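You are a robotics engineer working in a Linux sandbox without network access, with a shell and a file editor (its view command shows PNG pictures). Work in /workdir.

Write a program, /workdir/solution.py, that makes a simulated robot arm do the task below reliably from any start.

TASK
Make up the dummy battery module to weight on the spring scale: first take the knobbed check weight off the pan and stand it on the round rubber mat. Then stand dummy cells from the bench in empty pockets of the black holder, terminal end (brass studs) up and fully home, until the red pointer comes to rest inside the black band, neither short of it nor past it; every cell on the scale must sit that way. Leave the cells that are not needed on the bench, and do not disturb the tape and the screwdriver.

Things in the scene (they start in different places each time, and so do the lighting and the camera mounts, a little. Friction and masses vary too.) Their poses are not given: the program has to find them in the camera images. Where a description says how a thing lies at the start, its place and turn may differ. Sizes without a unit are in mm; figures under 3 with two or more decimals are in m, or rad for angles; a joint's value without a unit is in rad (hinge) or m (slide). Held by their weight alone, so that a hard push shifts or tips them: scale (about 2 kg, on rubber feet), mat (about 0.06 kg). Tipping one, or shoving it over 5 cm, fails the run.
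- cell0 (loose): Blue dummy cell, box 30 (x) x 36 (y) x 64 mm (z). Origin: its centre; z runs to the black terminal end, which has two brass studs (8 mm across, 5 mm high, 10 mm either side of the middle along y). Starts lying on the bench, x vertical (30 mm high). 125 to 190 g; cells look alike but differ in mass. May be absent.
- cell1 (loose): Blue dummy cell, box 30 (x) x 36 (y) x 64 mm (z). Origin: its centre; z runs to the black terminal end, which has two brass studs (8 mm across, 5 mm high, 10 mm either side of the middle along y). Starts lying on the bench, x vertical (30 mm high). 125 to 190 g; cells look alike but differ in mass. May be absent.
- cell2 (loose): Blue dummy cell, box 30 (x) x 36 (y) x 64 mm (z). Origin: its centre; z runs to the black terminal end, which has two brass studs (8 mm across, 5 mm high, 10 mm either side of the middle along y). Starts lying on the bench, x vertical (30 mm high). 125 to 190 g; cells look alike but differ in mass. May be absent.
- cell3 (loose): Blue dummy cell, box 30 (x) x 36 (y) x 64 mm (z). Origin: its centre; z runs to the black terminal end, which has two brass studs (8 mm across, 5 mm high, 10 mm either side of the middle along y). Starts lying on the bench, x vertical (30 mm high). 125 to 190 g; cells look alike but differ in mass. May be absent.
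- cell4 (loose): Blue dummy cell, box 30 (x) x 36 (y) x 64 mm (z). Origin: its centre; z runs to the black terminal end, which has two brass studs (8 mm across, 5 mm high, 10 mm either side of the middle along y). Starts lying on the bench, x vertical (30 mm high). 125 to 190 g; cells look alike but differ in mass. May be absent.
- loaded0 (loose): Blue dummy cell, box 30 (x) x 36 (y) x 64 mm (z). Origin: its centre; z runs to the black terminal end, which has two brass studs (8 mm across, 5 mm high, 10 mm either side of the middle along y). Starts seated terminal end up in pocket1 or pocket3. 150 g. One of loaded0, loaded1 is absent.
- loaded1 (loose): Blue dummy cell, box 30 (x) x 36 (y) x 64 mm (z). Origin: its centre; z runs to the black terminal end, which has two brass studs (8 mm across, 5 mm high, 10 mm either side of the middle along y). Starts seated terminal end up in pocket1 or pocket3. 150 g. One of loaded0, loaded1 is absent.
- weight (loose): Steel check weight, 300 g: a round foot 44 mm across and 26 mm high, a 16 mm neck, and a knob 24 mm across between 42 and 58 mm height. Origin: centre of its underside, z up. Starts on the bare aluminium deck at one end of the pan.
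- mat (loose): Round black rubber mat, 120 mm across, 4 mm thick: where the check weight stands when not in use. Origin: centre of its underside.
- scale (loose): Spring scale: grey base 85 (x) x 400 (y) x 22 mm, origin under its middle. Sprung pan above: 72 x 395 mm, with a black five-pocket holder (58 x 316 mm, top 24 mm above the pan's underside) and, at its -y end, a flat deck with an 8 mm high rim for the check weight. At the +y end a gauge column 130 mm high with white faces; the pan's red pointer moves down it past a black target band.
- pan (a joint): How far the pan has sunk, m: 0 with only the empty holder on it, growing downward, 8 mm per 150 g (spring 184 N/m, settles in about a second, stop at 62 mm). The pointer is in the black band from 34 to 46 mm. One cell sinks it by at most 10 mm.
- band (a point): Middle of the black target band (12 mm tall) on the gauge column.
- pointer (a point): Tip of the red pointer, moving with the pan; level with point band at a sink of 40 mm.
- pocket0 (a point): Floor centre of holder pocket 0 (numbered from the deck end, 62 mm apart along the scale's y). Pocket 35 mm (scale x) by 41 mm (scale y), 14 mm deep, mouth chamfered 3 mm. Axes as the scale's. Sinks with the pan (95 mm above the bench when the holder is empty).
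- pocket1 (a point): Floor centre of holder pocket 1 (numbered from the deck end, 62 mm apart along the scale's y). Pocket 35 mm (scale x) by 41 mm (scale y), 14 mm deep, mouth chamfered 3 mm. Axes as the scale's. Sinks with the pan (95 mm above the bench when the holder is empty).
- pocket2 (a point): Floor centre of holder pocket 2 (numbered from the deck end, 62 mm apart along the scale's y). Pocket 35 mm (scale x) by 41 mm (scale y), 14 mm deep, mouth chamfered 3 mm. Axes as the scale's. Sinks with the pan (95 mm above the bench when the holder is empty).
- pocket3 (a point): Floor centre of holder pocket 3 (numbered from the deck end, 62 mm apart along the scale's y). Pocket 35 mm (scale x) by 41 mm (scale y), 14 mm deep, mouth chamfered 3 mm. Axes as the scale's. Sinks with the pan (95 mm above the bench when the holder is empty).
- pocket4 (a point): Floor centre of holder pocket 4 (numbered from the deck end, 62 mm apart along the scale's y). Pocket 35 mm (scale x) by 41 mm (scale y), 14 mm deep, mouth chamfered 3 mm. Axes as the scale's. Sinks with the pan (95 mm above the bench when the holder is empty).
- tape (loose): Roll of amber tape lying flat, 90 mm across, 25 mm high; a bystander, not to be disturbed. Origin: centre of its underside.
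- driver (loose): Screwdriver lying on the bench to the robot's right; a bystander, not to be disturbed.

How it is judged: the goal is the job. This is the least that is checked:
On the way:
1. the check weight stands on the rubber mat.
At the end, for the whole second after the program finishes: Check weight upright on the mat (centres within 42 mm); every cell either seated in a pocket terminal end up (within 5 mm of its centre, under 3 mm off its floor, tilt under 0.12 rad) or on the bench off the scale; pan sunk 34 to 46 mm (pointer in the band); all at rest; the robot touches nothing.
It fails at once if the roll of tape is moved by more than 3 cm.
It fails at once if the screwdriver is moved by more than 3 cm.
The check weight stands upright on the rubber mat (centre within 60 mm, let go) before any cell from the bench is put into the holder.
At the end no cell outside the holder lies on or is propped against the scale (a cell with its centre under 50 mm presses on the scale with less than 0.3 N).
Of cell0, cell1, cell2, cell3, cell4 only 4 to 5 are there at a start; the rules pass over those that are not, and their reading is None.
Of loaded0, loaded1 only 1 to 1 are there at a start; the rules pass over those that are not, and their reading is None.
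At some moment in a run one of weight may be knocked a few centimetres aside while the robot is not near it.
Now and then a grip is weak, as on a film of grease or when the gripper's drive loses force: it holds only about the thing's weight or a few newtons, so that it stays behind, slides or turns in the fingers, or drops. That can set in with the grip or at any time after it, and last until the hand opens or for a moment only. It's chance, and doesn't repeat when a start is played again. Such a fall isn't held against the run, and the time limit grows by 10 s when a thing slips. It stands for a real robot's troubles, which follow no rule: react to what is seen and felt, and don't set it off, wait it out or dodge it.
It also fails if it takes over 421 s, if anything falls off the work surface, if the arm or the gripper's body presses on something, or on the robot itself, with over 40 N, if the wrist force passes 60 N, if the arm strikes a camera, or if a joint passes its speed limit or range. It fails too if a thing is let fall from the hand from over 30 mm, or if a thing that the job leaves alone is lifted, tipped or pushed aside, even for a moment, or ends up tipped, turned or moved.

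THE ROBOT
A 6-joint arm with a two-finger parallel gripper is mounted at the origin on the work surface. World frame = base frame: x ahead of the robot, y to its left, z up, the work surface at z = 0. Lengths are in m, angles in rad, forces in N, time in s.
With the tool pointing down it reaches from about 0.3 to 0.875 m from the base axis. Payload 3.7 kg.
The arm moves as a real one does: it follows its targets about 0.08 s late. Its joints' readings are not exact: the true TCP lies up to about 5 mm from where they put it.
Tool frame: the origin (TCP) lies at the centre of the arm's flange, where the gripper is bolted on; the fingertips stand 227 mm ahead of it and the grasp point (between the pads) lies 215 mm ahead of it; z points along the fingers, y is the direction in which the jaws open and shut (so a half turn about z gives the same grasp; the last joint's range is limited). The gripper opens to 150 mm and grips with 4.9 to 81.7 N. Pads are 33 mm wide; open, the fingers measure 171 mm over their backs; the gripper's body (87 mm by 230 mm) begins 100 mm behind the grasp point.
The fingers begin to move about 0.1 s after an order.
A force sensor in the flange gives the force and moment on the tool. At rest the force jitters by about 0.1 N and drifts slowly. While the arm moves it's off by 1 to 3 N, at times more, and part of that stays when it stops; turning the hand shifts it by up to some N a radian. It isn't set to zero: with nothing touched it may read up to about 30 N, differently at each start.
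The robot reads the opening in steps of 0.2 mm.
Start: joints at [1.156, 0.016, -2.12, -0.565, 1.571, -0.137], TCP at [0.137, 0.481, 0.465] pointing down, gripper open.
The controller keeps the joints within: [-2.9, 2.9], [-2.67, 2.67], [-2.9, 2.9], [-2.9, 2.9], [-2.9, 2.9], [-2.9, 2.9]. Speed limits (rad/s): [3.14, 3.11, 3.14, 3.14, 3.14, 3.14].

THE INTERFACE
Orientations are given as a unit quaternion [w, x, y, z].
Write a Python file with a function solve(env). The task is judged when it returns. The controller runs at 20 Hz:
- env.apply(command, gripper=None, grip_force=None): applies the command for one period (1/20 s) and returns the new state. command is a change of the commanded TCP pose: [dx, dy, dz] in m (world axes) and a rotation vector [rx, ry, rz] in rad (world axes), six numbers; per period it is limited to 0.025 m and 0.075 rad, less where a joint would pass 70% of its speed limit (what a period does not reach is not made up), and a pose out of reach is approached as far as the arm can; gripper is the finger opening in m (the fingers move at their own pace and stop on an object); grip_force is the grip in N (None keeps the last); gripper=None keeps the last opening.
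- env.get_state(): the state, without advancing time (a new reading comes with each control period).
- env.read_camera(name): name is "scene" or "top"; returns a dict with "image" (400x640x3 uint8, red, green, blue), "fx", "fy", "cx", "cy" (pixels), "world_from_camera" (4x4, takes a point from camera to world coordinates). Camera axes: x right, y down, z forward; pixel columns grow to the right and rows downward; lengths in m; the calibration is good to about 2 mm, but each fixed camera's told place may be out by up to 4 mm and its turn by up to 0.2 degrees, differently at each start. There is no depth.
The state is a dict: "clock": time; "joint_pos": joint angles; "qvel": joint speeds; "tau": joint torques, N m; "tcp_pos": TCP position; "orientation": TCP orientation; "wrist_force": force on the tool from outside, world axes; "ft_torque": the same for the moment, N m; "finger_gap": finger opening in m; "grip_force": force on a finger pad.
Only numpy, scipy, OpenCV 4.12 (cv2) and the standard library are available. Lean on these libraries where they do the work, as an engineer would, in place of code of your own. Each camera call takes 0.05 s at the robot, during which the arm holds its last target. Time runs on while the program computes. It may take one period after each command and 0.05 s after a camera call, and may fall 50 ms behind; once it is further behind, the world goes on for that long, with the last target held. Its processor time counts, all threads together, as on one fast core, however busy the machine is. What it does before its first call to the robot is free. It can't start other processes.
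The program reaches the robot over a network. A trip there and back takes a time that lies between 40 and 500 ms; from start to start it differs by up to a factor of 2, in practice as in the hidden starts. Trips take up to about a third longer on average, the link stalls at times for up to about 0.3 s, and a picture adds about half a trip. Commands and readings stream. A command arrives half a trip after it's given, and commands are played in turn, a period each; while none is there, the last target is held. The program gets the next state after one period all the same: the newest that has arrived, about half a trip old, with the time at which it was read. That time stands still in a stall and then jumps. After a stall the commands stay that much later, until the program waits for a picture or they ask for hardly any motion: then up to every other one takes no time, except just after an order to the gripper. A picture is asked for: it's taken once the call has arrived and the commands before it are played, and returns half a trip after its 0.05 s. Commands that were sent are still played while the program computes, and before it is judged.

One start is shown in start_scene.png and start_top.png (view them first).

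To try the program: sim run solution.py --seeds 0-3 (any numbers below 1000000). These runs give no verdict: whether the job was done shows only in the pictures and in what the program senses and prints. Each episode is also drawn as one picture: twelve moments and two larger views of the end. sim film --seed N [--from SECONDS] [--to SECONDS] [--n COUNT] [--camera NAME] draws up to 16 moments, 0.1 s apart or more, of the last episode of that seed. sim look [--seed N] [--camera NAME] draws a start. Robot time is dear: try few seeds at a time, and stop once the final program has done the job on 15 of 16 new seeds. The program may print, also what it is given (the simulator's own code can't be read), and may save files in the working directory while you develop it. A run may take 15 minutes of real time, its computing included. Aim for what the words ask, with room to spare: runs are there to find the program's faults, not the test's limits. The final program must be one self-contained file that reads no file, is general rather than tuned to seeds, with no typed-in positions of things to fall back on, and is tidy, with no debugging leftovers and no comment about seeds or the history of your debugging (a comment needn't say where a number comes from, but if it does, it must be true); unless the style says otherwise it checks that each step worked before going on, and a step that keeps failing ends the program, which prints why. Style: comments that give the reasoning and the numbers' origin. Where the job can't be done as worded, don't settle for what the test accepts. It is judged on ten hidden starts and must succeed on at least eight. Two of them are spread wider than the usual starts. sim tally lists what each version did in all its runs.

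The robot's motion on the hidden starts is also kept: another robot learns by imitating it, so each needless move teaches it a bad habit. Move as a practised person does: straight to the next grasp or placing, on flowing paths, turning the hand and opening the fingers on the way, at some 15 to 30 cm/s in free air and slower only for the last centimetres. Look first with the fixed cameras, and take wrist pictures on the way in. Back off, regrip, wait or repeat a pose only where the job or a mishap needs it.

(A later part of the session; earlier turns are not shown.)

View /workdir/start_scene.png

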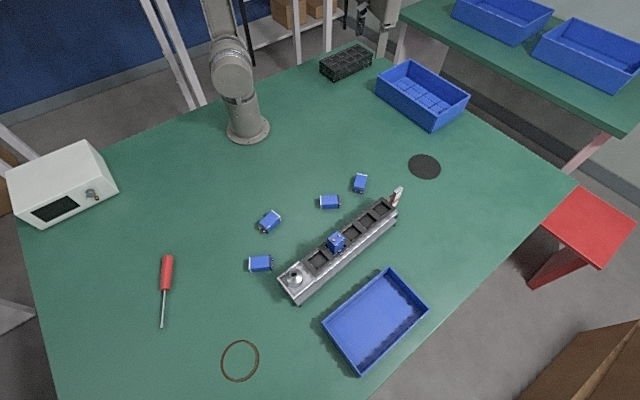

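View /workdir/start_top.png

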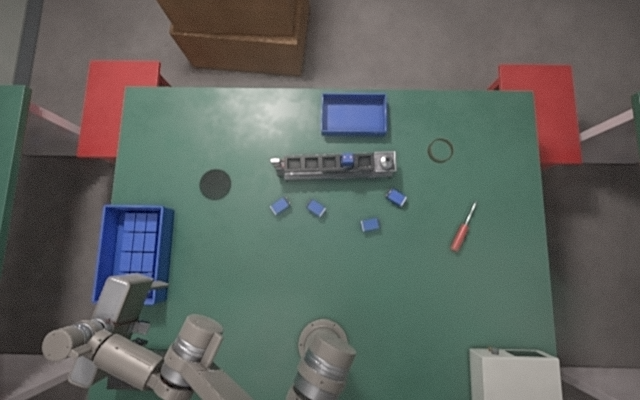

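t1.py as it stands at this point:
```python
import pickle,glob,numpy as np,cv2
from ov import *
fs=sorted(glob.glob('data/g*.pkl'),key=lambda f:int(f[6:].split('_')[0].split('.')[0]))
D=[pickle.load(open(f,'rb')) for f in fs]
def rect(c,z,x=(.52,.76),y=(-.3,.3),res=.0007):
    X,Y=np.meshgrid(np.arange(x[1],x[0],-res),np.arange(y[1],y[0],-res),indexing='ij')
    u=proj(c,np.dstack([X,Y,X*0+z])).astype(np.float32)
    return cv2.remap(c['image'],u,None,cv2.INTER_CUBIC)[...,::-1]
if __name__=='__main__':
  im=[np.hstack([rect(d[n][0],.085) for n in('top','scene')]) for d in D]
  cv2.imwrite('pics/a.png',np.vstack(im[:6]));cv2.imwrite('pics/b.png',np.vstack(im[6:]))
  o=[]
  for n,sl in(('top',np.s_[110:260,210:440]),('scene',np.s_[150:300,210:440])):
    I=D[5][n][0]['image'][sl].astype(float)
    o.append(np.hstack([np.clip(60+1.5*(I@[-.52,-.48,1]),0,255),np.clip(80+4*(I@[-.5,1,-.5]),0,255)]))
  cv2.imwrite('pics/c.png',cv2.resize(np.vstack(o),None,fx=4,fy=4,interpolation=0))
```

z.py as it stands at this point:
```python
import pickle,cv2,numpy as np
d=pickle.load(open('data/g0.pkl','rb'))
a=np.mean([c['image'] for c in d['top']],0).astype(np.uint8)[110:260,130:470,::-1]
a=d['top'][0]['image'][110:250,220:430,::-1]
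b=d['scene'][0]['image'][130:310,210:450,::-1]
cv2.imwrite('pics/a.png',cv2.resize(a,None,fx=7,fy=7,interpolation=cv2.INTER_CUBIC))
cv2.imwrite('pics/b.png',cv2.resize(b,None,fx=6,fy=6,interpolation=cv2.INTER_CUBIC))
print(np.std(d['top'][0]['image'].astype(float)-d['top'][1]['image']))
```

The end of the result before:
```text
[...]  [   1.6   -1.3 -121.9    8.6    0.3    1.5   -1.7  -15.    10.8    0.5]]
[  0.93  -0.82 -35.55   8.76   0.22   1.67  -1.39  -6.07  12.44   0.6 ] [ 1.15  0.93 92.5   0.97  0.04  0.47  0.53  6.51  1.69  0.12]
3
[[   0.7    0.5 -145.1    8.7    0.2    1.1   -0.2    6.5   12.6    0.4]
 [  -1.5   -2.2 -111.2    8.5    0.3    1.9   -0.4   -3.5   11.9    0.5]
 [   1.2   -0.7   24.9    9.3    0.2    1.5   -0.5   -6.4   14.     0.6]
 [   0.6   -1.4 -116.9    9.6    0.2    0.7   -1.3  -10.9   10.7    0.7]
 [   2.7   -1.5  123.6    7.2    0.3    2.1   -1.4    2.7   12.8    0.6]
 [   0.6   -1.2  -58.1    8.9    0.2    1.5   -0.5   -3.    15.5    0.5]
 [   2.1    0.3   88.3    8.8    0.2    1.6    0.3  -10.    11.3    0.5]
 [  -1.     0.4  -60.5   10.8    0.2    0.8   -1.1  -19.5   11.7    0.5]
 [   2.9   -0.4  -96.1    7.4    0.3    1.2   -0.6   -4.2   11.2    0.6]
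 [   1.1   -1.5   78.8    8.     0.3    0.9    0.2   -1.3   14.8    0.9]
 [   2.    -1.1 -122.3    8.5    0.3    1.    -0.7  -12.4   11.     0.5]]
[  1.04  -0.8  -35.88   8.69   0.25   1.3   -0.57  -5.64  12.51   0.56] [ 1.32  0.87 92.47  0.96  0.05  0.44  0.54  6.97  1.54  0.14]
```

```bash
cd /workdir; cat > t5.py <<'E'
exec(open('t3.py').read().split("g0=[")[0])
np.set_printoptions(suppress=True,linewidth=150)
for kk in range(12):
  rows=[]
  for k,x in cells:
    if k==kk:
      (a,ra),_=fit(k,x,0);(a,ra),_=fit(k,a,0);(b,rb),_=fit(k,a,1);(b,rb),_=fit(k,b,1)
      rows.append(np.r_[a[:2]*1e3,(b-a)*1e3,ra.std(),rb.std()])
  rows=np.array(sorted(rows,key=lambda r:r[1]));print(kk,np.polyfit(rows[:,1],rows[:,2:4],1)[0].round(4));print(rows.round(1))
# far bench edge straightness
for k in range(0,12,2):
  v=D[k]['V'][0];g=v.green;pts=[]
  for u in range(135,510,5):
    col=g[60:115,u-2:u+3].mean(1);h=(col[:5].mean()+col[-5:].mean())/2
    if col[-5:].mean()>15 and abs(col[:5].mean())<6 and v.blue[60:125,u].max()<12:
      i=np.argmax(col>h);pts.append((u,60+i-(col[i]-h)/(col[i]-col[i-1])))
  P=v.on_plane(np.array(pts),0);print(np.polyfit(P[:,1],P[:,0],2).round(4),len(P))
E
OMP_NUM_THREADS=1 python3 t5.py
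```

```text
0 [-0.0032  0.0079]
[[ 464.8 -260.9   -7.9   -1.9   14.8    0.9    1.3]
 [ 492.1 -153.8   -8.8   -0.1   -3.4    0.7    0.9]
 [ 439.2   -6.4   -8.2   -1.4    9.9    1.     1.2]
 [ 411.8  106.7  -10.2    1.1   20.5    1.1    0.9]
 [ 470.7  239.1   -9.2    2.6    4.2    0.7    1.1]]
1 [-0.003  -0.0065]
[[ 409.  -271.6   -3.6    4.1   -5.5    0.8    1.3]
 [ 488.3 -208.1   -5.     3.3    1.9    0.7    1.2]
 [ 470.7   -4.6   -4.5    1.4  -12.2    0.9    1.1]
 [ 532.1  256.1   -5.8    0.6    5.6    0.7    1.9]]
2 [-0.0013 -0.0063]
[[ 393.1 -322.8    1.5    3.6    4.8    0.8    1.7]
 [ 487.3 -197.7   -0.7    3.7  -10.4    0.7    1.3]
 [ 526.3  -83.7    0.4    2.8   32.9    1.     1.9]
 [ 410.1  142.6   -0.     1.8  -16.     3.8    1.6]
 [ 485.6  183.1    0.3    0.2    9.2    3.6    2.4]]
3 [-0.0073  0.0058]
[[ 391.5 -262.7    0.8    2.8    9.2    0.7    1.8]
 [ 491.5 -210.8    0.8    1.   -29.9    1.3    1. ]
 [ 419.5  -17.5   -0.9    2.9    7.2    0.9    1. ]
 [ 487.6  216.5   -2.5    4.8    7.8    0.8    1. ]]
4 [ 0.0021 -0.003 ]
[[ 491.1 -234.6    4.6   -5.8  -25.5    0.6    1.4]
 [ 401.1 -135.3    5.8   -6.2  -14.9    0.8    1.2]
 [ 502.2  -41.8    4.1   -7.7  -33.4    0.7    1.6]
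 [ 410.2  130.3    5.    -4.8   -8.4    0.6    1.4]
 [ 449.5  278.4    6.2   -8.6   11.     1.1    2.2]]
5 [ 0.0019 -0.006 ]
[[ 534.6 -123.6    2.5    3.8  -42.4    0.7    0.9]
 [ 512.9   15.2    3.1    3.2   23.9    0.9    1.2]
 [ 442.1  106.2    2.6    3.   -38.5    0.9    1. ]
 [ 461.4  278.1    3.4    1.4   17.4    0.6    1.3]]
6 [-0.0047  0.0027]
[[ 471.5 -315.3    2.5   -2.3    8.8    1.1    1.4]
 [ 458.8 -108.3    0.3   -0.1  -11.4   12.8    1.5]
 [ 511.4  -45.2    1.5   -2.     2.8    2.7    1.5]
 [ 473.    66.6    0.4   -0.9    5.6    0.8    1.2]
 [ 466.2  236.4   -0.3   -0.5    8.7    0.7    1. ]]
7 [-0.0004 -0.0033]
[[ 465.3 -282.4    5.6   -1.1   -2.5    9.5    1.2]
 [ 415.2 -210.6    5.4    1.6   18.1    2.5    3. ]
 [ 421.7  -43.7    4.8    0.3   10.     0.9    0.8]
 [ 481.9   78.2    5.6   -1.6   -9.1    0.6    2.2]
 [ 431.5  178.3    5.3   -1.2   -2.6    0.6    4. ]]
8 [0.0043 0.002 ]
[[ 459.2 -341.3   -1.1    1.2   17.6    0.9    1.4]
 [ 467.8 -210.9   -1.5    3.3    0.9    0.7    1.2]
 [ 482.5  -45.    -0.4    2.4  -28.9    0.7    1.5]
 [ 499.7  101.3    0.8    2.6    4.5    0.9    1.1]
 [ 491.1  237.7    0.8    3.1    3.3    0.6    1. ]]
9 [-0.007  -0.0074]
[[ 474.9 -309.1    3.4    4.6  -18.1    1.1    1.3]
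 [ 468.7 -184.6    2.7    4.6  -13.2    0.9    1.2]
 [ 455.4  -43.5    2.2    4.2  -15.     1.     1.1]
 [ 482.    71.2    0.5    1.5   23.9    1.1    1.8]]
10 [-0.0067  0.0065]
[[ 497.6 -263.6   -6.4    1.6   -0.2    0.6    2.1]
 [ 384.4 -207.7   -6.7    0.2   23.8    0.8    1.7]
 [ 425.5  -76.3   -7.3    1.6  -15.9    0.7    1.8]
 [ 504.    39.5   -7.5    1.     0.1    0.9    1.7]
 [ 499.2  275.   -10.2    4.8   76.     1.1    4.9]]
11 [ 0.0006 -0.0045]
[[ 465.2 -317.4    2.4   -1.6   25.9    0.7    1.8]
 [ 397.6 -181.8    2.7    1.     0.8    0.8    1.3]
 [ 507.6  -63.5    1.8   -0.4   14.8    0.7    1.1]
 [ 452.6  267.7    2.8   -3.3   -6.6    0.9    1.5]]
[-0.0122  0.0028  0.954 ] 60
[-0.0068  0.0015  0.9511] 39
[-0.0185  0.0034  0.9478] 61
[-0.0119  0.0037  0.9479] 61
[-0.0187 -0.0017  0.9506] 48
[-0.0138  0.0026  0.9557] 61
```

```bash
cd /workdir; cat > p1.py <<'E'
"""Make up the dummy battery module to weight on the spring scale.

Seeing.  The fixed cameras resolve only about 3 mm a pixel and their brightness
is spoilt by glare, but their colour is smooth and nearly free of noise.  Poses
are found by drawing a model and moving it until it matches both pictures.

Turning a cell upright.  A cell must turn a quarter turn about the jaws' axis,
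so it is taken with the hand leaning about 45 degrees towards its terminal end
and stood in with the hand leaning by the rest, away from the robot's base.

Aiming.  Arm and cameras may each be 5 mm out, and a pocket leaves 2.5 mm a
side.  So the held cell is measured just above its pocket, by the same cameras
that measured the pocket, and only the difference is driven.

Reading the scale.  The pointer is a smear of two or three pixels, but it is
fixed to the pan, so the pan's sink is measured on the cells that stand in it.

Lengths are in m and angles in rad.  Poses are 4x4 matrices in the base frame.
"""
import itertools

import cv2
import numpy as np
from scipy import ndimage
from scipy.optimize import least_squares
from scipy.spatial.transform import Rotation

cv2.setNumThreads(1)  # Processor time counts for all threads together.

# ---- The things.  Sizes are the task's unless marked as measured in pictures.
CELL = np.array([0.015, 0.018, 0.032])    # half sizes
WHITE_RING, BLACK_RING = 0.006, 0.0035    # at a cell's foot and terminal end; measured
PITCH, POCKET_DEPTH, POCKET_FLOOR = 0.062, 0.014, 0.095
PAN_UNDERSIDE = POCKET_FLOOR + POCKET_DEPTH - 0.024
DECK_Y, DECK_Z = -0.198, PAN_UNDERSIDE + 0.005  # from the middle pocket; measured
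MAT_RADIUS, MAT_TOP = 0.060, 0.004
KNOB_WIDTH, FOOT_WIDTH = 0.024, 0.044
SINK_PER_KG = 9.81 / 184
START_SINK = (0.300 + 0.150) * SINK_PER_KG      # check weight and the seated cell
CELL_SINK = (0.125 + 0.190) / 2 * SINK_PER_KG   # an average cell
BAND = (0.034, 0.046)
# The heaviest cell sinks the pan 10.1 mm, so one more still fits from 35.9 mm
# down.  Stopping at 35.4 mm leaves room for a misreading either way, and more
# on the short side, since an overshoot needs a very heavy cell as well.
ENOUGH = 0.0354

# ---- The robot.  Link lengths were fitted to its joint and TCP readings.
SHOULDER_Z, SIDE_OFFSET = 0.27463, 0.06821
UPPER_ARM, FOREARM, WRIST_LINK, FLANGE = 0.41561, 0.32682, 0.2126, 0.04986
GRASP_POINT, FINGERTIP = 0.215, 0.012     # ahead of the TCP; beyond the grasp point
PAD_HALF, FINGER_THICK = 0.0165, 0.0105
# Inside the controller's limits; joints 3 and 4 also stop short of folding the
# arm on itself, and joint 5 keeps away from the wrist's singular poses.
JOINT_LOW = np.array([-2.8, -2.5, -2.70, -2.74, 0.35, -2.82])
JOINT_HIGH = np.array([2.8, 2.5, -0.25, 2.74, 2.79, 2.82])
PERIOD = 0.05
FAST, NEAR, SLOW = 0.28, 0.16, 0.05       # m/s: free air, beside things, last 15 mm

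UP = np.array([0.0, 0.0, 1.0])
CORNERS = np.array(list(itertools.product((-1.0, 1.0), repeat=3)))


class Mishap(Exception):
    """A step did not work; look again and retry."""


class GiveUp(Exception):
    """The job cannot be carried on."""


# =============================== Geometry ===============================

def turn(axis, angle):
    return Rotation.from_rotvec(np.multiply.outer(angle, np.eye(3)["xyz".index(axis)])).as_matrix()


def pose(position=(0.0, 0.0, 0.0), rotation=np.eye(3)):
    position, rotation = np.asarray(position), np.asarray(rotation)
    result = np.zeros(np.broadcast_shapes(position.shape[:-1], rotation.shape[:-2]) + (4, 4))
    result[..., :3, :3], result[..., :3, 3], result[..., 3, 3] = rotation, position, 1.0
    return result


def flat_pose(x, y, yaw):
    return pose((x, y, 0.0), turn("z", yaw))


def shifted(frame, offset):
    return pose(frame[:3, 3] + offset, frame[:3, :3])


def place(frame, points):
    """Points given in a frame (or in each of a stack of frames), in the base frame."""
    points = np.asarray(points, float)
    if frame.ndim == 2:
        return points @ frame[:3, :3].T + frame[:3, 3]
    return points @ frame[:, :3, :3].transpose(0, 2, 1) + frame[:, None, :3, 3]


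def local(frame, points):
    return (points - frame[:3, 3]) @ frame[:3, :3]


def box(low, high):
    return np.where(CORNERS < 0, low, high)


def ring(radius, z, count=12):
    angle = np.arange(count) * 2 * np.pi / count
    return np.c_[radius * np.cos(angle), radius * np.sin(angle), np.full(count, z)]


def drum(radius, bottom, top):
    return np.vstack([ring(radius, bottom), ring(radius, top)])


def grid(*axes):
    return np.array(list(itertools.product(*axes)), float)


ON_BROAD_FACE = pose((0, 0, CELL[0]), turn("y", np.pi / 2))
ON_NARROW_FACE = pose((0, 0, CELL[1]), turn("y", np.pi / 2) @ turn("z", np.pi / 2))
STANDING = pose((0, 0, CELL[2]))
END_FOR_END = pose(rotation=turn("y", np.pi))
HALF_TURN = pose(rotation=turn("z", np.pi))
WEIGHT_PARTS = [drum(0.022, 0, 0.026), drum(0.008, 0.026, 0.042), drum(0.012, 0.042, 0.058)]


def scale_parts(sink):
    """Base, pan, deck and holder, in a frame on the bench below the middle pocket.

    Where the base and the pan end along y was measured in the pictures.
    """
    pan = PAN_UNDERSIDE - sink
    return [box((-0.0425, -0.234, 0), (0.0425, 0.166, 0.022)),
            box((-0.036, -0.236, pan), (0.036, 0.159, pan + 0.005)),
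            box((-0.036, -0.236, pan), (0.036, -0.161, pan + 0.013)),
            box((-0.029, -0.158, pan), (0.029, 0.158, pan + 0.024))]


COLUMN = box((-0.025, 0.160, 0), (0.025, 0.215, 0.155))  # measured, with room to spare


def hand_parts(gap):
    """Two fingers and the body, in the hand's frame, whose origin is the grasp point."""
    inner, outer = gap / 2, gap / 2 + FINGER_THICK
    return [box((-PAD_HALF, inner, -0.1), (PAD_HALF, outer, FINGERTIP)),
            box((-PAD_HALF, -outer, -0.1), (PAD_HALF, -inner, FINGERTIP)),
            box((-0.045, -0.115, -GRASP_POINT), (0.032, 0.115, -0.1))]


# =============================== Pictures ===============================

COLOUR_BLUR = 1.93  # pixels; the value at which drawn cells match pictured ones best


class View:
    """One picture, with its camera's place put right by `correction`."""

    def __init__(self, shot, correction=np.eye(4)):
        self.shot = shot
        self.frame = correction @ shot["world_from_camera"]
        self.eye = self.frame[:3, 3]
        self.focal = np.array([shot["fx"], shot["fy"]])
        self.centre = np.array([shot["cx"], shot["cy"]])
        rgb = shot["image"].astype(np.float32)
        self.size = np.array(rgb.shape[1::-1])
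        self.bright = rgb @ np.float32([0.299, 0.587, 0.114])
        # `green` is zero for greys and for the cells' blue, so it shows bare
        # bench; `blue` is zero for greys and for the bench, lit or in shadow.
        self.green = rgb @ np.float32([-0.75, 1.0, -0.25])
        sparse = (slice(None, None, 4),) * 2
        r, g, b = np.median(rgb[sparse][self.green[sparse] > 18], axis=0)
        share = (g - b) / (g - r)
        self.blue = rgb @ np.float32([-share, share - 1, 1])
        self.bins = np.zeros_like(self.blue)     # the blue of the bins and trays
        self.hidden = np.zeros(self.blue.shape, bool)  # behind the arm

    def project(self, points):
        seen = local(self.frame, np.asarray(points, float))
        return seen[..., :2] / seen[..., 2:] * self.focal + self.centre

    def on_level(self, pixels, z):
        """Where the rays through these pixels meet the level z."""
        flat = (np.asarray(pixels, float) - self.centre) / self.focal
        ray = np.concatenate([flat, np.ones_like(flat[..., :1])], -1) @ self.frame[:3, :3].T
        return self.eye + ray * (z - self.eye[2]) / ray[..., 2:]

    def sample(self, image, points):
        pixels = self.project(points)
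        return ndimage.map_coordinates(image, [pixels[..., 1], pixels[..., 0]], np.float32,
                                       order=1, mode="nearest")

    def window(self, points, margin):
        pixels = self.project(points)
        low = np.clip(pixels.min(0) - margin, 0, self.size - 2).astype(int)
        high = np.clip(pixels.max(0) + margin + 1, low + 2, self.size).astype(int)
        return slice(low[1], high[1]), slice(low[0], high[0])

    def outline(self, solids, grow=0):
        """Mask of the pixels that these convex solids cover."""
        mask = np.zeros(self.blue.shape, np.uint8)
        for solid in solids:
            cv2.fillConvexPoly(mask, cv2.convexHull(self.project(solid).round().astype(np.int32)), 1)
        return grown(mask, grow)

    def coverage(self, shapes, window, labels, fine=5):
        """Paint (points, label) shapes in turn; give each label's share of each pixel."""
        rows, cols = window
        size = cols.stop - cols.start, rows.stop - rows.start
        canvas = np.zeros((size[1] * fine, size[0] * fine), np.uint8)
        pixels = self.project(np.vstack([points for points, _ in shapes]))
        pixels = (pixels - (cols.start - 0.5, rows.start - 0.5)) * fine - 0.5
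        pixels = (pixels * 16).round().astype(np.int32)
        at = 0
        for points, label in shapes:
            cv2.fillConvexPoly(canvas, cv2.convexHull(pixels[at:at + len(points)]), label, shift=4)
            at += len(points)
        shares = [cv2.resize(cv2.compare(canvas, label, cv2.CMP_EQ), size, interpolation=cv2.INTER_AREA)
                  for label in labels]
        blurred = cv2.GaussianBlur(np.dstack(shares) / np.float32(255), (0, 0), COLOUR_BLUR)
        return blurred.reshape(size[1], size[0], len(labels))


def disc(radius):
    return cv2.getStructuringElement(cv2.MORPH_ELLIPSE, (2 * radius + 1,) * 2)


def grown(mask, radius):
    return cv2.dilate(mask.astype(np.uint8), disc(radius)) > 0


def blobs(mask, least=1):
    """The (column, row) pixels of each connected patch of a mask."""
    labels, _ = ndimage.label(mask)
    found = ndimage.value_indices(labels, ignore_value=0).values()
    return [np.c_[cols, rows] for rows, cols in found if len(rows) >= least]


def refine(misfit, steps, rounds=7):
    """Least squares from zero.  Drawings change in small jumps, so the slopes
    are taken over `steps`, each about a third of a pixel."""
    steps = np.asarray(steps, float)

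    def scaled(z):
        return misfit(z * steps)

    def slopes(z):
        return np.stack([scaled(z + e) - scaled(z - e) for e in np.eye(len(z)) / 2], axis=1)

    best = least_squares(scaled, np.zeros(len(steps)), slopes, method="lm", x_scale=1.0,
                         max_nfev=rounds, ftol=0.01)
    return best.x * steps, best.fun


# ---- Cells.  A drawn cell is (pose, length of its foot hidden in a pocket).

STUDS = [drum(0.004, CELL[2], CELL[2] + 0.005) + (0, y, 0) for y in (-0.01, 0.01)]
FACES = {(axis, side): CORNERS[CORNERS[:, axis] == side] * CELL
         for axis in range(3) for side in (-1, 1)}
IN_POCKET = 0.012  # the pocket's depth less what its chamfer lets one see
NOT_BLUE = 255


def faces_seen(cell, eye):
    eye = local(cell, eye)
    return [(axis, int(np.sign(eye[axis]))) for axis in range(3) if abs(eye[axis]) > CELL[axis]]


def draw_cell(cell, sunk, eye, first):
    """A cell's shapes, labelled from `first`, and how blue its faces and studs should be.

    In the pictures faces turned up read about 78, upright ones about 42.
    """
    shapes, expected = [], [42.0, 42.0, 42.0, 0.0]
    seen = faces_seen(cell, eye)
    for axis, side in seen:
        face = FACES[axis, side].copy()
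        if axis < 2:
            shapes.append((face.copy(), NOT_BLUE))
            face[:, 2] = face[:, 2].clip(max(sunk, WHITE_RING) - CELL[2], CELL[2] - BLACK_RING)
        shapes.append((face, first + axis))
        expected[axis] += 36 * max(side * cell[2, axis], 0)
    studs = [(stud, first + 3) for stud in STUDS]
    shapes = shapes + studs if (2, 1) in seen else studs + shapes
    return [(place(cell, points), label) for points, label in shapes], expected


def blue_misfit(view, window, cells, screens=()):
    """Picture less drawing in the blue channel, with each face's shade fitted.

    `screens` are (solid, point) pairs: things that hide cells further off than the point.
    """
    layers, expected = [], [78.0]
    for cell, sunk in cells:
        shapes, shades = draw_cell(cell, sunk, view.eye, len(expected))
        layers.append((cell[:3, 3], shapes))
        expected += shades
    layers += [(point, [(solid, NOT_BLUE)]) for solid, point in screens]
    layers.sort(key=lambda layer: -np.linalg.norm(layer[0] - view.eye))
    shares = view.coverage([s for _, shapes in layers for s in shapes], window, range(len(expected)))
    shares[..., 0] *= view.bins[window] / expected[0]
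    visible = ~view.hidden[window]
    basis = np.c_[shares[visible], np.ones(visible.sum())]
    seen = view.blue[window][visible]
    # Shades are pulled lightly towards the expected ones, or a sliver of a
    # face could take on any shade and soak up an error of position.
    shades = np.linalg.solve(basis.T @ basis + np.eye(basis.shape[1]), basis.T @ seen + (expected + [0]))
    return np.r_[seen - basis @ shades, shades[:-1] - expected]


def fit_cells(views, model, steps, others=(), spread=np.inf, rounds=7):
    """Fit model(x) -> (cells, screens) to the views, among `others` that stay put.

    `spread` is how far each parameter is expected to be from zero.  Returns x
    and the misfit as a share of the blue that was there to be explained.
    """
    corners = np.vstack([place(cell, CORNERS * CELL) for cell, _ in model(np.zeros(len(steps)))[0]])
    jobs = []
    for view in views:
        rows, cols = window = view.window(corners, 5)
        near = [other for other in others
                for u, v in [view.project(other[0][:3, 3])]
                if cols.start - 15 < u < cols.stop + 15 and rows.start - 15 < v < rows.stop + 15]
        jobs.append((view, window, near))

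    def misfit(x):
        cells, screens = model(x)
        parts = [blue_misfit(view, window, cells + near, screens) for view, window, near in jobs]
        # 12 is the noise of one independent reading: some 2 levels a pixel,
        # shared by the 40 pixels or so that the blur ties together.
        return np.concatenate(parts + [12 * x / spread])

    x, rest = refine(misfit, steps, rounds)
    signal = np.concatenate([view.blue[window][~view.hidden[window]] for view, window, _ in jobs])
    return x, np.linalg.norm(rest) / max(np.linalg.norm(signal), 1.0)


GOOD_FIT = 0.16  # true poses leave a misfit of 0.04 to 0.12


def terminal_evidence(views, cell):
    """How much brighter the ring at the cell's foot is than the one at its terminal end."""
    total = 0.0
    for view in views:
        for axis, side in faces_seen(cell, view.eye):
            if axis < 2:
                points = np.zeros((2, 5, 3))
                points[..., axis] = side * CELL[axis]
                points[..., 1 - axis] = np.linspace(-0.01, 0.01, 5)
                points[..., 2] = [[0.003 - CELL[2]], [CELL[2] - 0.003]]
                foot, terminal = view.sample(view.bright, place(cell, points)).mean(1)
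                sight = local(cell, view.eye)
                total += (foot - terminal) * abs(sight[axis]) / np.linalg.norm(sight)
    return total


def fit_loose_cell(views, guess, others, flat, rounds=7):
    """Refine a cell's pose: on the level if it lies `flat` on the bench, else freely."""
    free = [0, 1, 5] if flat else list(range(6))

    def moved(x):
        change = np.zeros(6)
        change[free] = x
        return pose(guess[:3, 3] + change[:3], Rotation.from_rotvec(change[3:]).as_matrix() @ guess[:3, :3])

    x, misfit = fit_cells(views, lambda x: ([(moved(x), 0)], ()),
                          np.repeat([0.001, 0.04], 3)[free], others, rounds=rounds)
    return misfit, moved(x), flat


def identify_cell(views, centre, yaw, others):
    """Misfit and pose of the cell near `centre`; its likeliest attitude is tried first."""
    def lying(rest, angle):
        return flat_pose(*centre[:2], angle) @ rest

    def best_of(guesses, flat):
        trials = [fit_loose_cell(views, guess, others, flat, rounds=3) for guess in guesses]
        trials.sort(key=lambda trial: trial[0])
        return [fit_loose_cell(views, trial[1], others, flat) for trial in trials[:2]]

    def right_way_round(fits):
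        misfit, cell, flat = min(fits, key=lambda fit: fit[0])
        if terminal_evidence(views, cell) < 0:
            return fit_loose_cell(views, cell @ END_FOR_END, others, flat)
        return misfit, cell, flat

    fits = [(np.inf, None, True)]
    if centre[2] < 0.055:
        guess = lying(ON_BROAD_FACE, yaw)
        if terminal_evidence(views, guess) < 0:
            guess = guess @ END_FOR_END
        fits.append(right_way_round([fit_loose_cell(views, guess, others, True)]))
        # The narrow face up looks much the same, so only a close fit settles it.
        if fits[-1][0] > 0.07:
            guesses = [lying(rest, yaw + angle) for rest in (ON_BROAD_FACE, ON_NARROW_FACE, STANDING)
                       for angle in (0, np.pi / 2)]
            fits.append(right_way_round(best_of(guesses, True)))
    if min(fit[0] for fit in fits) > GOOD_FIT:
        guesses = [pose(centre, turn("z", yaw + angle) @ rest[:3, :3])
                   for rest in (ON_BROAD_FACE, ON_NARROW_FACE, STANDING)
                   for angle in np.arange(4) * np.pi / 4]
        fits.append(right_way_round(best_of(guesses, False)))
    return min(fits, key=lambda fit: fit[0])[:2]


def unexplained_blue(view, cells):
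    mask = view.outline([place(cell, CORNERS * CELL) for cell, _ in cells], 1)
    return np.where(mask | view.hidden, 0, view.blue - view.bins)


def find_cells(views, known, area):
    """Poses of all cells besides the `known` ones, within the top view's mask `area`."""
    top, scene = views
    found, area = [], area.copy()
    for _ in range(8):
        cells = known + [(cell, 0) for cell in found]
        spare = [unexplained_blue(view, cells) for view in views]
        # A cell covers 90 pixels or more of the top view, at a level of about 75.
        patches = blobs((spare[0] > 38) & area, 35)
        if not patches:
            break
        patch = min(patches, key=len)
        points = top.on_level(patch, 0.025)[:, :2]
        along = np.linalg.svd(points - points.mean(0), full_matrices=False)[2][0]
        # Its height is where the top view's ray meets blue in the other view.
        ray = np.array([top.on_level(patch.mean(0), z) for z in np.arange(0.01, 0.19, 0.004)])
        centre = ray[np.argmax(scene.sample(cv2.GaussianBlur(spare[1], (0, 0), 4), ray))]
        misfit, cell = identify_cell(views, centre, np.arctan2(along[1], along[0]), cells)
        if misfit < 2.5 * GOOD_FIT:
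            found.append(cell)
        else:
            area[patch[:, 1], patch[:, 0]] = False
    # Neighbours blur into each other, so each is fitted again with the rest drawn in.
    for i, cell in enumerate(found):
        rest = found[:i] + found[i + 1:]
        if any(np.linalg.norm(other[:3, 3] - cell[:3, 3]) < 0.1 for other in rest):
            found[i] = fit_loose_cell(views, cell, known + [(other, 0) for other in rest], lies_flat(cell))[1]
    return found


def lies_flat(cell):
    return np.abs(cell[2, :3]).max() > 0.999 and abs(place(cell, CORNERS * CELL)[:, 2].min()) < 0.002


# ---- The scale, the mat and the check weight.

MAP_STEP = 0.005
MAP_X, MAP_Y = np.arange(0.1, 0.95, MAP_STEP), np.arange(-0.75, 0.75, MAP_STEP)


def bench_map(view, image, z):
    """The picture as seen straight down on the level z; rows run along x."""
    x, y = np.meshgrid(MAP_X, MAP_Y, indexing="ij")
    return view.sample(image, np.dstack([x, y, np.full_like(x, z)]))


def best_match(image, template):
    score = cv2.filter2D(image, -1, template.astype(np.float32), borderType=cv2.BORDER_CONSTANT)
    row, col = np.unravel_index(np.argmax(score), score.shape)
    return score[row, col], MAP_X[row], MAP_Y[col]


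def grey_on_green(view, z, inside, around):
    """Best (score, x, y) of a grey shape with no grey around it; a perfect score is 1."""
    grey = (view.green < 15) & (view.blue < 30)
    image = bench_map(view, grey.astype(np.float32), z)
    return max(best_match(image, core / core.sum() - rim / rim.sum()) for core, rim in zip(inside, around))


def find_mat(top):
    radius = np.hypot(*np.mgrid[-16:17, -16:17]) * MAP_STEP
    score, x, y = grey_on_green(top, MAT_TOP, [radius < MAT_RADIUS],
                                [(radius > MAT_RADIUS) & (radius < MAT_RADIUS + 0.015)])
    if score < 0.65:
        raise GiveUp("the rubber mat is not to be seen")
    return np.array([x, y, MAT_TOP])


def find_scale(views):
    """The scale's pose to within a few mm, and which pocket is filled."""
    top = views[0]
    grey = bench_map(top, ((top.green < 15) & (top.blue < 30)).astype(np.float32), 0.05)
    x, y = np.mgrid[-48:49, -48:49] * MAP_STEP
    matches = []
    for yaw in np.arange(-np.pi / 2, np.pi / 2, 0.06):
        across = np.abs(x * np.cos(yaw) + y * np.sin(yaw))
        along = np.abs(y * np.cos(yaw) - x * np.sin(yaw))
        core = (across < 0.045) & (along < 0.215)
        rim = (across < 0.070) & (along < 0.235) & ~core
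        matches.append(best_match(grey, core / core.sum() - rim / rim.sum()) + (yaw,))
    score, x, y, yaw = max(matches)
    if score < 0.5:
        raise GiveUp("the scale is not to be seen")

    def least(channel, frame, points):
        """Glare and mix-ups in depth affect one camera at a time: take the lower reading."""
        return np.min([view.sample(getattr(view, channel), place(frame, points)) for view in views], 0)

    # The aluminium deck is brighter than the black holder at the other end.
    end = grid((-0.02, 0, 0.02), np.linspace(-0.19, -0.15, 5), [DECK_Z - START_SINK])
    middle = max((flat_pose(x, y, yaw + flip) for flip in (0, np.pi)),
                 key=lambda frame: least("bright", frame, end).mean())
    # The seated cell's top is the one blue spot over the scale.
    spots = grid(np.arange(-0.03, 0.03, 0.002), np.arange(-0.1, 0.15, 0.002),
                 [POCKET_FLOOR - START_SINK + 2 * CELL[2]])
    blue = least("blue", middle, spots)
    if blue.max() < 25:
        raise GiveUp("no cell is to be seen in the holder")
    spot = spots[blue > 0.7 * blue.max()].mean(0)
    pocket = 3 if spot[1] > 0.02 else 1  # the middle pocket is some 20 mm off the outline's middle
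    return middle @ pose((spot[0], spot[1] - (pocket - 2) * PITCH, 0)), pocket


def in_pocket(scale, pocket, sink, offset=(0.0, 0.0)):
    return scale @ pose((offset[0], offset[1] + (pocket - 2) * PITCH, POCKET_FLOOR - sink + CELL[2]))


def fit_scale(view, scale, pocket):
    """Refine the scale's pose in one view.  Its long outline gives the heading;
    the seated cell, which starts in the middle of its pocket, gives the place."""
    solids = scale_parts(START_SINK) + [place(in_pocket(np.eye(4), pocket, START_SINK), CORNERS * CELL)]
    for _ in range(2):
        window = view.window(place(scale, np.vstack(solids)), 9)

        def bare(x):
            frame = scale @ flat_pose(x[0], 0, x[1])
            return view.coverage([(place(frame, solid), 1) for solid in solids], window, [0], 4)[..., 0]

        share = bare((0, 0))
        spot = local(scale, view.on_level(np.dstack(np.mgrid[window][::-1]), 0.05))
        edge = (share > 0.02) & (share < 0.995) & (spot[..., 1] < 0.13) & (spot[..., 1] > -0.22)
        # Shadows change the bench's shade, so each side is cut into stretches
        # with shades of their own.
        stretch = (spot[..., 1] // 0.06 * 2 + (spot[..., 0] > 0))[edge]
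        stretch = np.unique(stretch, return_inverse=True)[1]

        def centred(values):
            return values - (np.bincount(stretch, values) / np.bincount(stretch))[stretch]

        seen = centred(view.green[window][edge])

        def misfit(x):
            drawn = centred(bare(x)[edge])
            gain = np.bincount(stretch, drawn * seen) / (np.bincount(stretch, drawn ** 2) + 1e-6)
            return seen - drawn * gain[stretch]

        x, _ = refine(misfit, (0.001, 0.006))
        scale = scale @ flat_pose(x[0], 0, x[1])
        offset, _ = fit_cells([view], lambda x: ([(in_pocket(scale, pocket, START_SINK, x), IN_POCKET)], ()),
                              (0.001, 0.001))
        scale = scale @ flat_pose(*offset, 0)
    return scale


def weight_edges(view, spots):
    """How strongly the rims of a check weight standing at each spot show.

    It is polished steel of no fixed shade, so only edges that run along its
    rims count, whichever side is brighter.
    """
    image = np.log(cv2.GaussianBlur(view.bright, (0, 0), 0.6) + 30)
    slope = np.dstack([cv2.Sobel(image, cv2.CV_32F, 1, 0), cv2.Sobel(image, cv2.CV_32F, 0, 1)]) / 8
    middle = spots.mean(0)
    sight = (view.eye - middle)[:2]
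    base = ring(0.022, 0, 24)
    rims = np.vstack([ring(0.022, 0.026, 24), base[base[:, :2] @ sight > 0], ring(0.011, 0.056, 12)])
    tangent = view.project(middle + rims + np.cross(UP, rims) * 0.01) - view.project(middle + rims)
    tangent /= np.linalg.norm(tangent, axis=1, keepdims=True)
    points = spots[:, None] + rims
    du, dv = view.sample(slope[..., 0], points), view.sample(slope[..., 1], points)
    across = np.abs(du * tangent[:, 1] - dv * tangent[:, 0])
    along = np.abs(du * tangent[:, 0] + dv * tangent[:, 1])
    return np.tanh((across - along) / 0.06).mean(1)
E
cat > t6.py <<'E'
from p1 import *
from t1 import D
import time,ov
np.set_printoptions(suppress=True,linewidth=150)
S=[]
for k,d in enumerate(D):
    t0=time.time();V=[View(d[n][0]) for n in('top','scene')]
    mat=find_mat(V[0]);sc,pk=find_scale(V);t1=time.time()
    F=[fit_scale(v,sc,pk) for v in V];t2=time.time()
    xy=lambda f:np.r_[f[:2,3],np.arctan2(f[1,0],f[0,0])]
    m=flat_pose(*(xy(F[0])+xy(F[1]))/2)
    V=[View(v.shot,m@np.linalg.inv(f)) for v,f in zip(V,F)]
    off=grid(np.arange(-.014,.0141,.001),np.arange(-.014,.0141,.001),[0]);sp=place(m,off+[0,DECK_Y,DECK_Z-START_SINK])
    e=[weight_edges(v,sp) for v in V];e.append(e[0]+e[1])
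    print(k,mat[:2].round(3),pk,((xy(sc)-xy(m))*1e3).round(1),(xy(F[0])*1e3).round(1),(xy(F[1])*1e3).round(1),[((off[a.argmax(),:2]*1e3).round().tolist(),round(a.max(),2)) for a in e],round(t1-t0,2),round(t2-t1,2))
    w=sp[e[2].argmax()]
    for v in V:
        u=v.project(w+[0,0,.03]).astype(int)-20;im=cv2.resize(v.shot['image'][u[1]:u[1]+40,u[0]:u[0]+40,::-1],None,fx=8,fy=8,interpolation=cv2.INTER_CUBIC)
        for r in(ring(.022,0,24),ring(.022,.026,24),ring(.012,.058,12)):
            for q in (v.project(w+r)-u+.5)*8: cv2.circle(im,tuple(q.astype(int).tolist()),1,(0,255,255),-1)
        S.append(im)
cv2.imwrite('pics/a.png',np.vstack([np.hstack(S[i:i+6]) for i in range(0,24,6)]))
E
OMP_NUM_THREADS=1 python3 t6.py
```

View /workdir/pics/a.png

```text
0 [0.525 0.47 ] 3 [ 2.3 -0.8  6.9] [ 662.7  -23.9 -135.1] [ 655.   -24.4 -140.2] [([6.0, 2.0], np.float64(0.52)), ([7.0, 3.0], np.float64(0.69)), ([7.0, 3.0], np.float64(1.2))] 0.16 0.08
Traceback (most recent call last):
  File "/workdir/t6.py", line 8, in <module>
    mat=find_mat(V[0]);sc,pk=find_scale(V);t1=time.time()
  File "/workdir/p1.py", line 476, in find_mat
    raise GiveUp("the rubber mat is not to be seen")
p1.GiveUp: the rubber mat is not to be seen
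```

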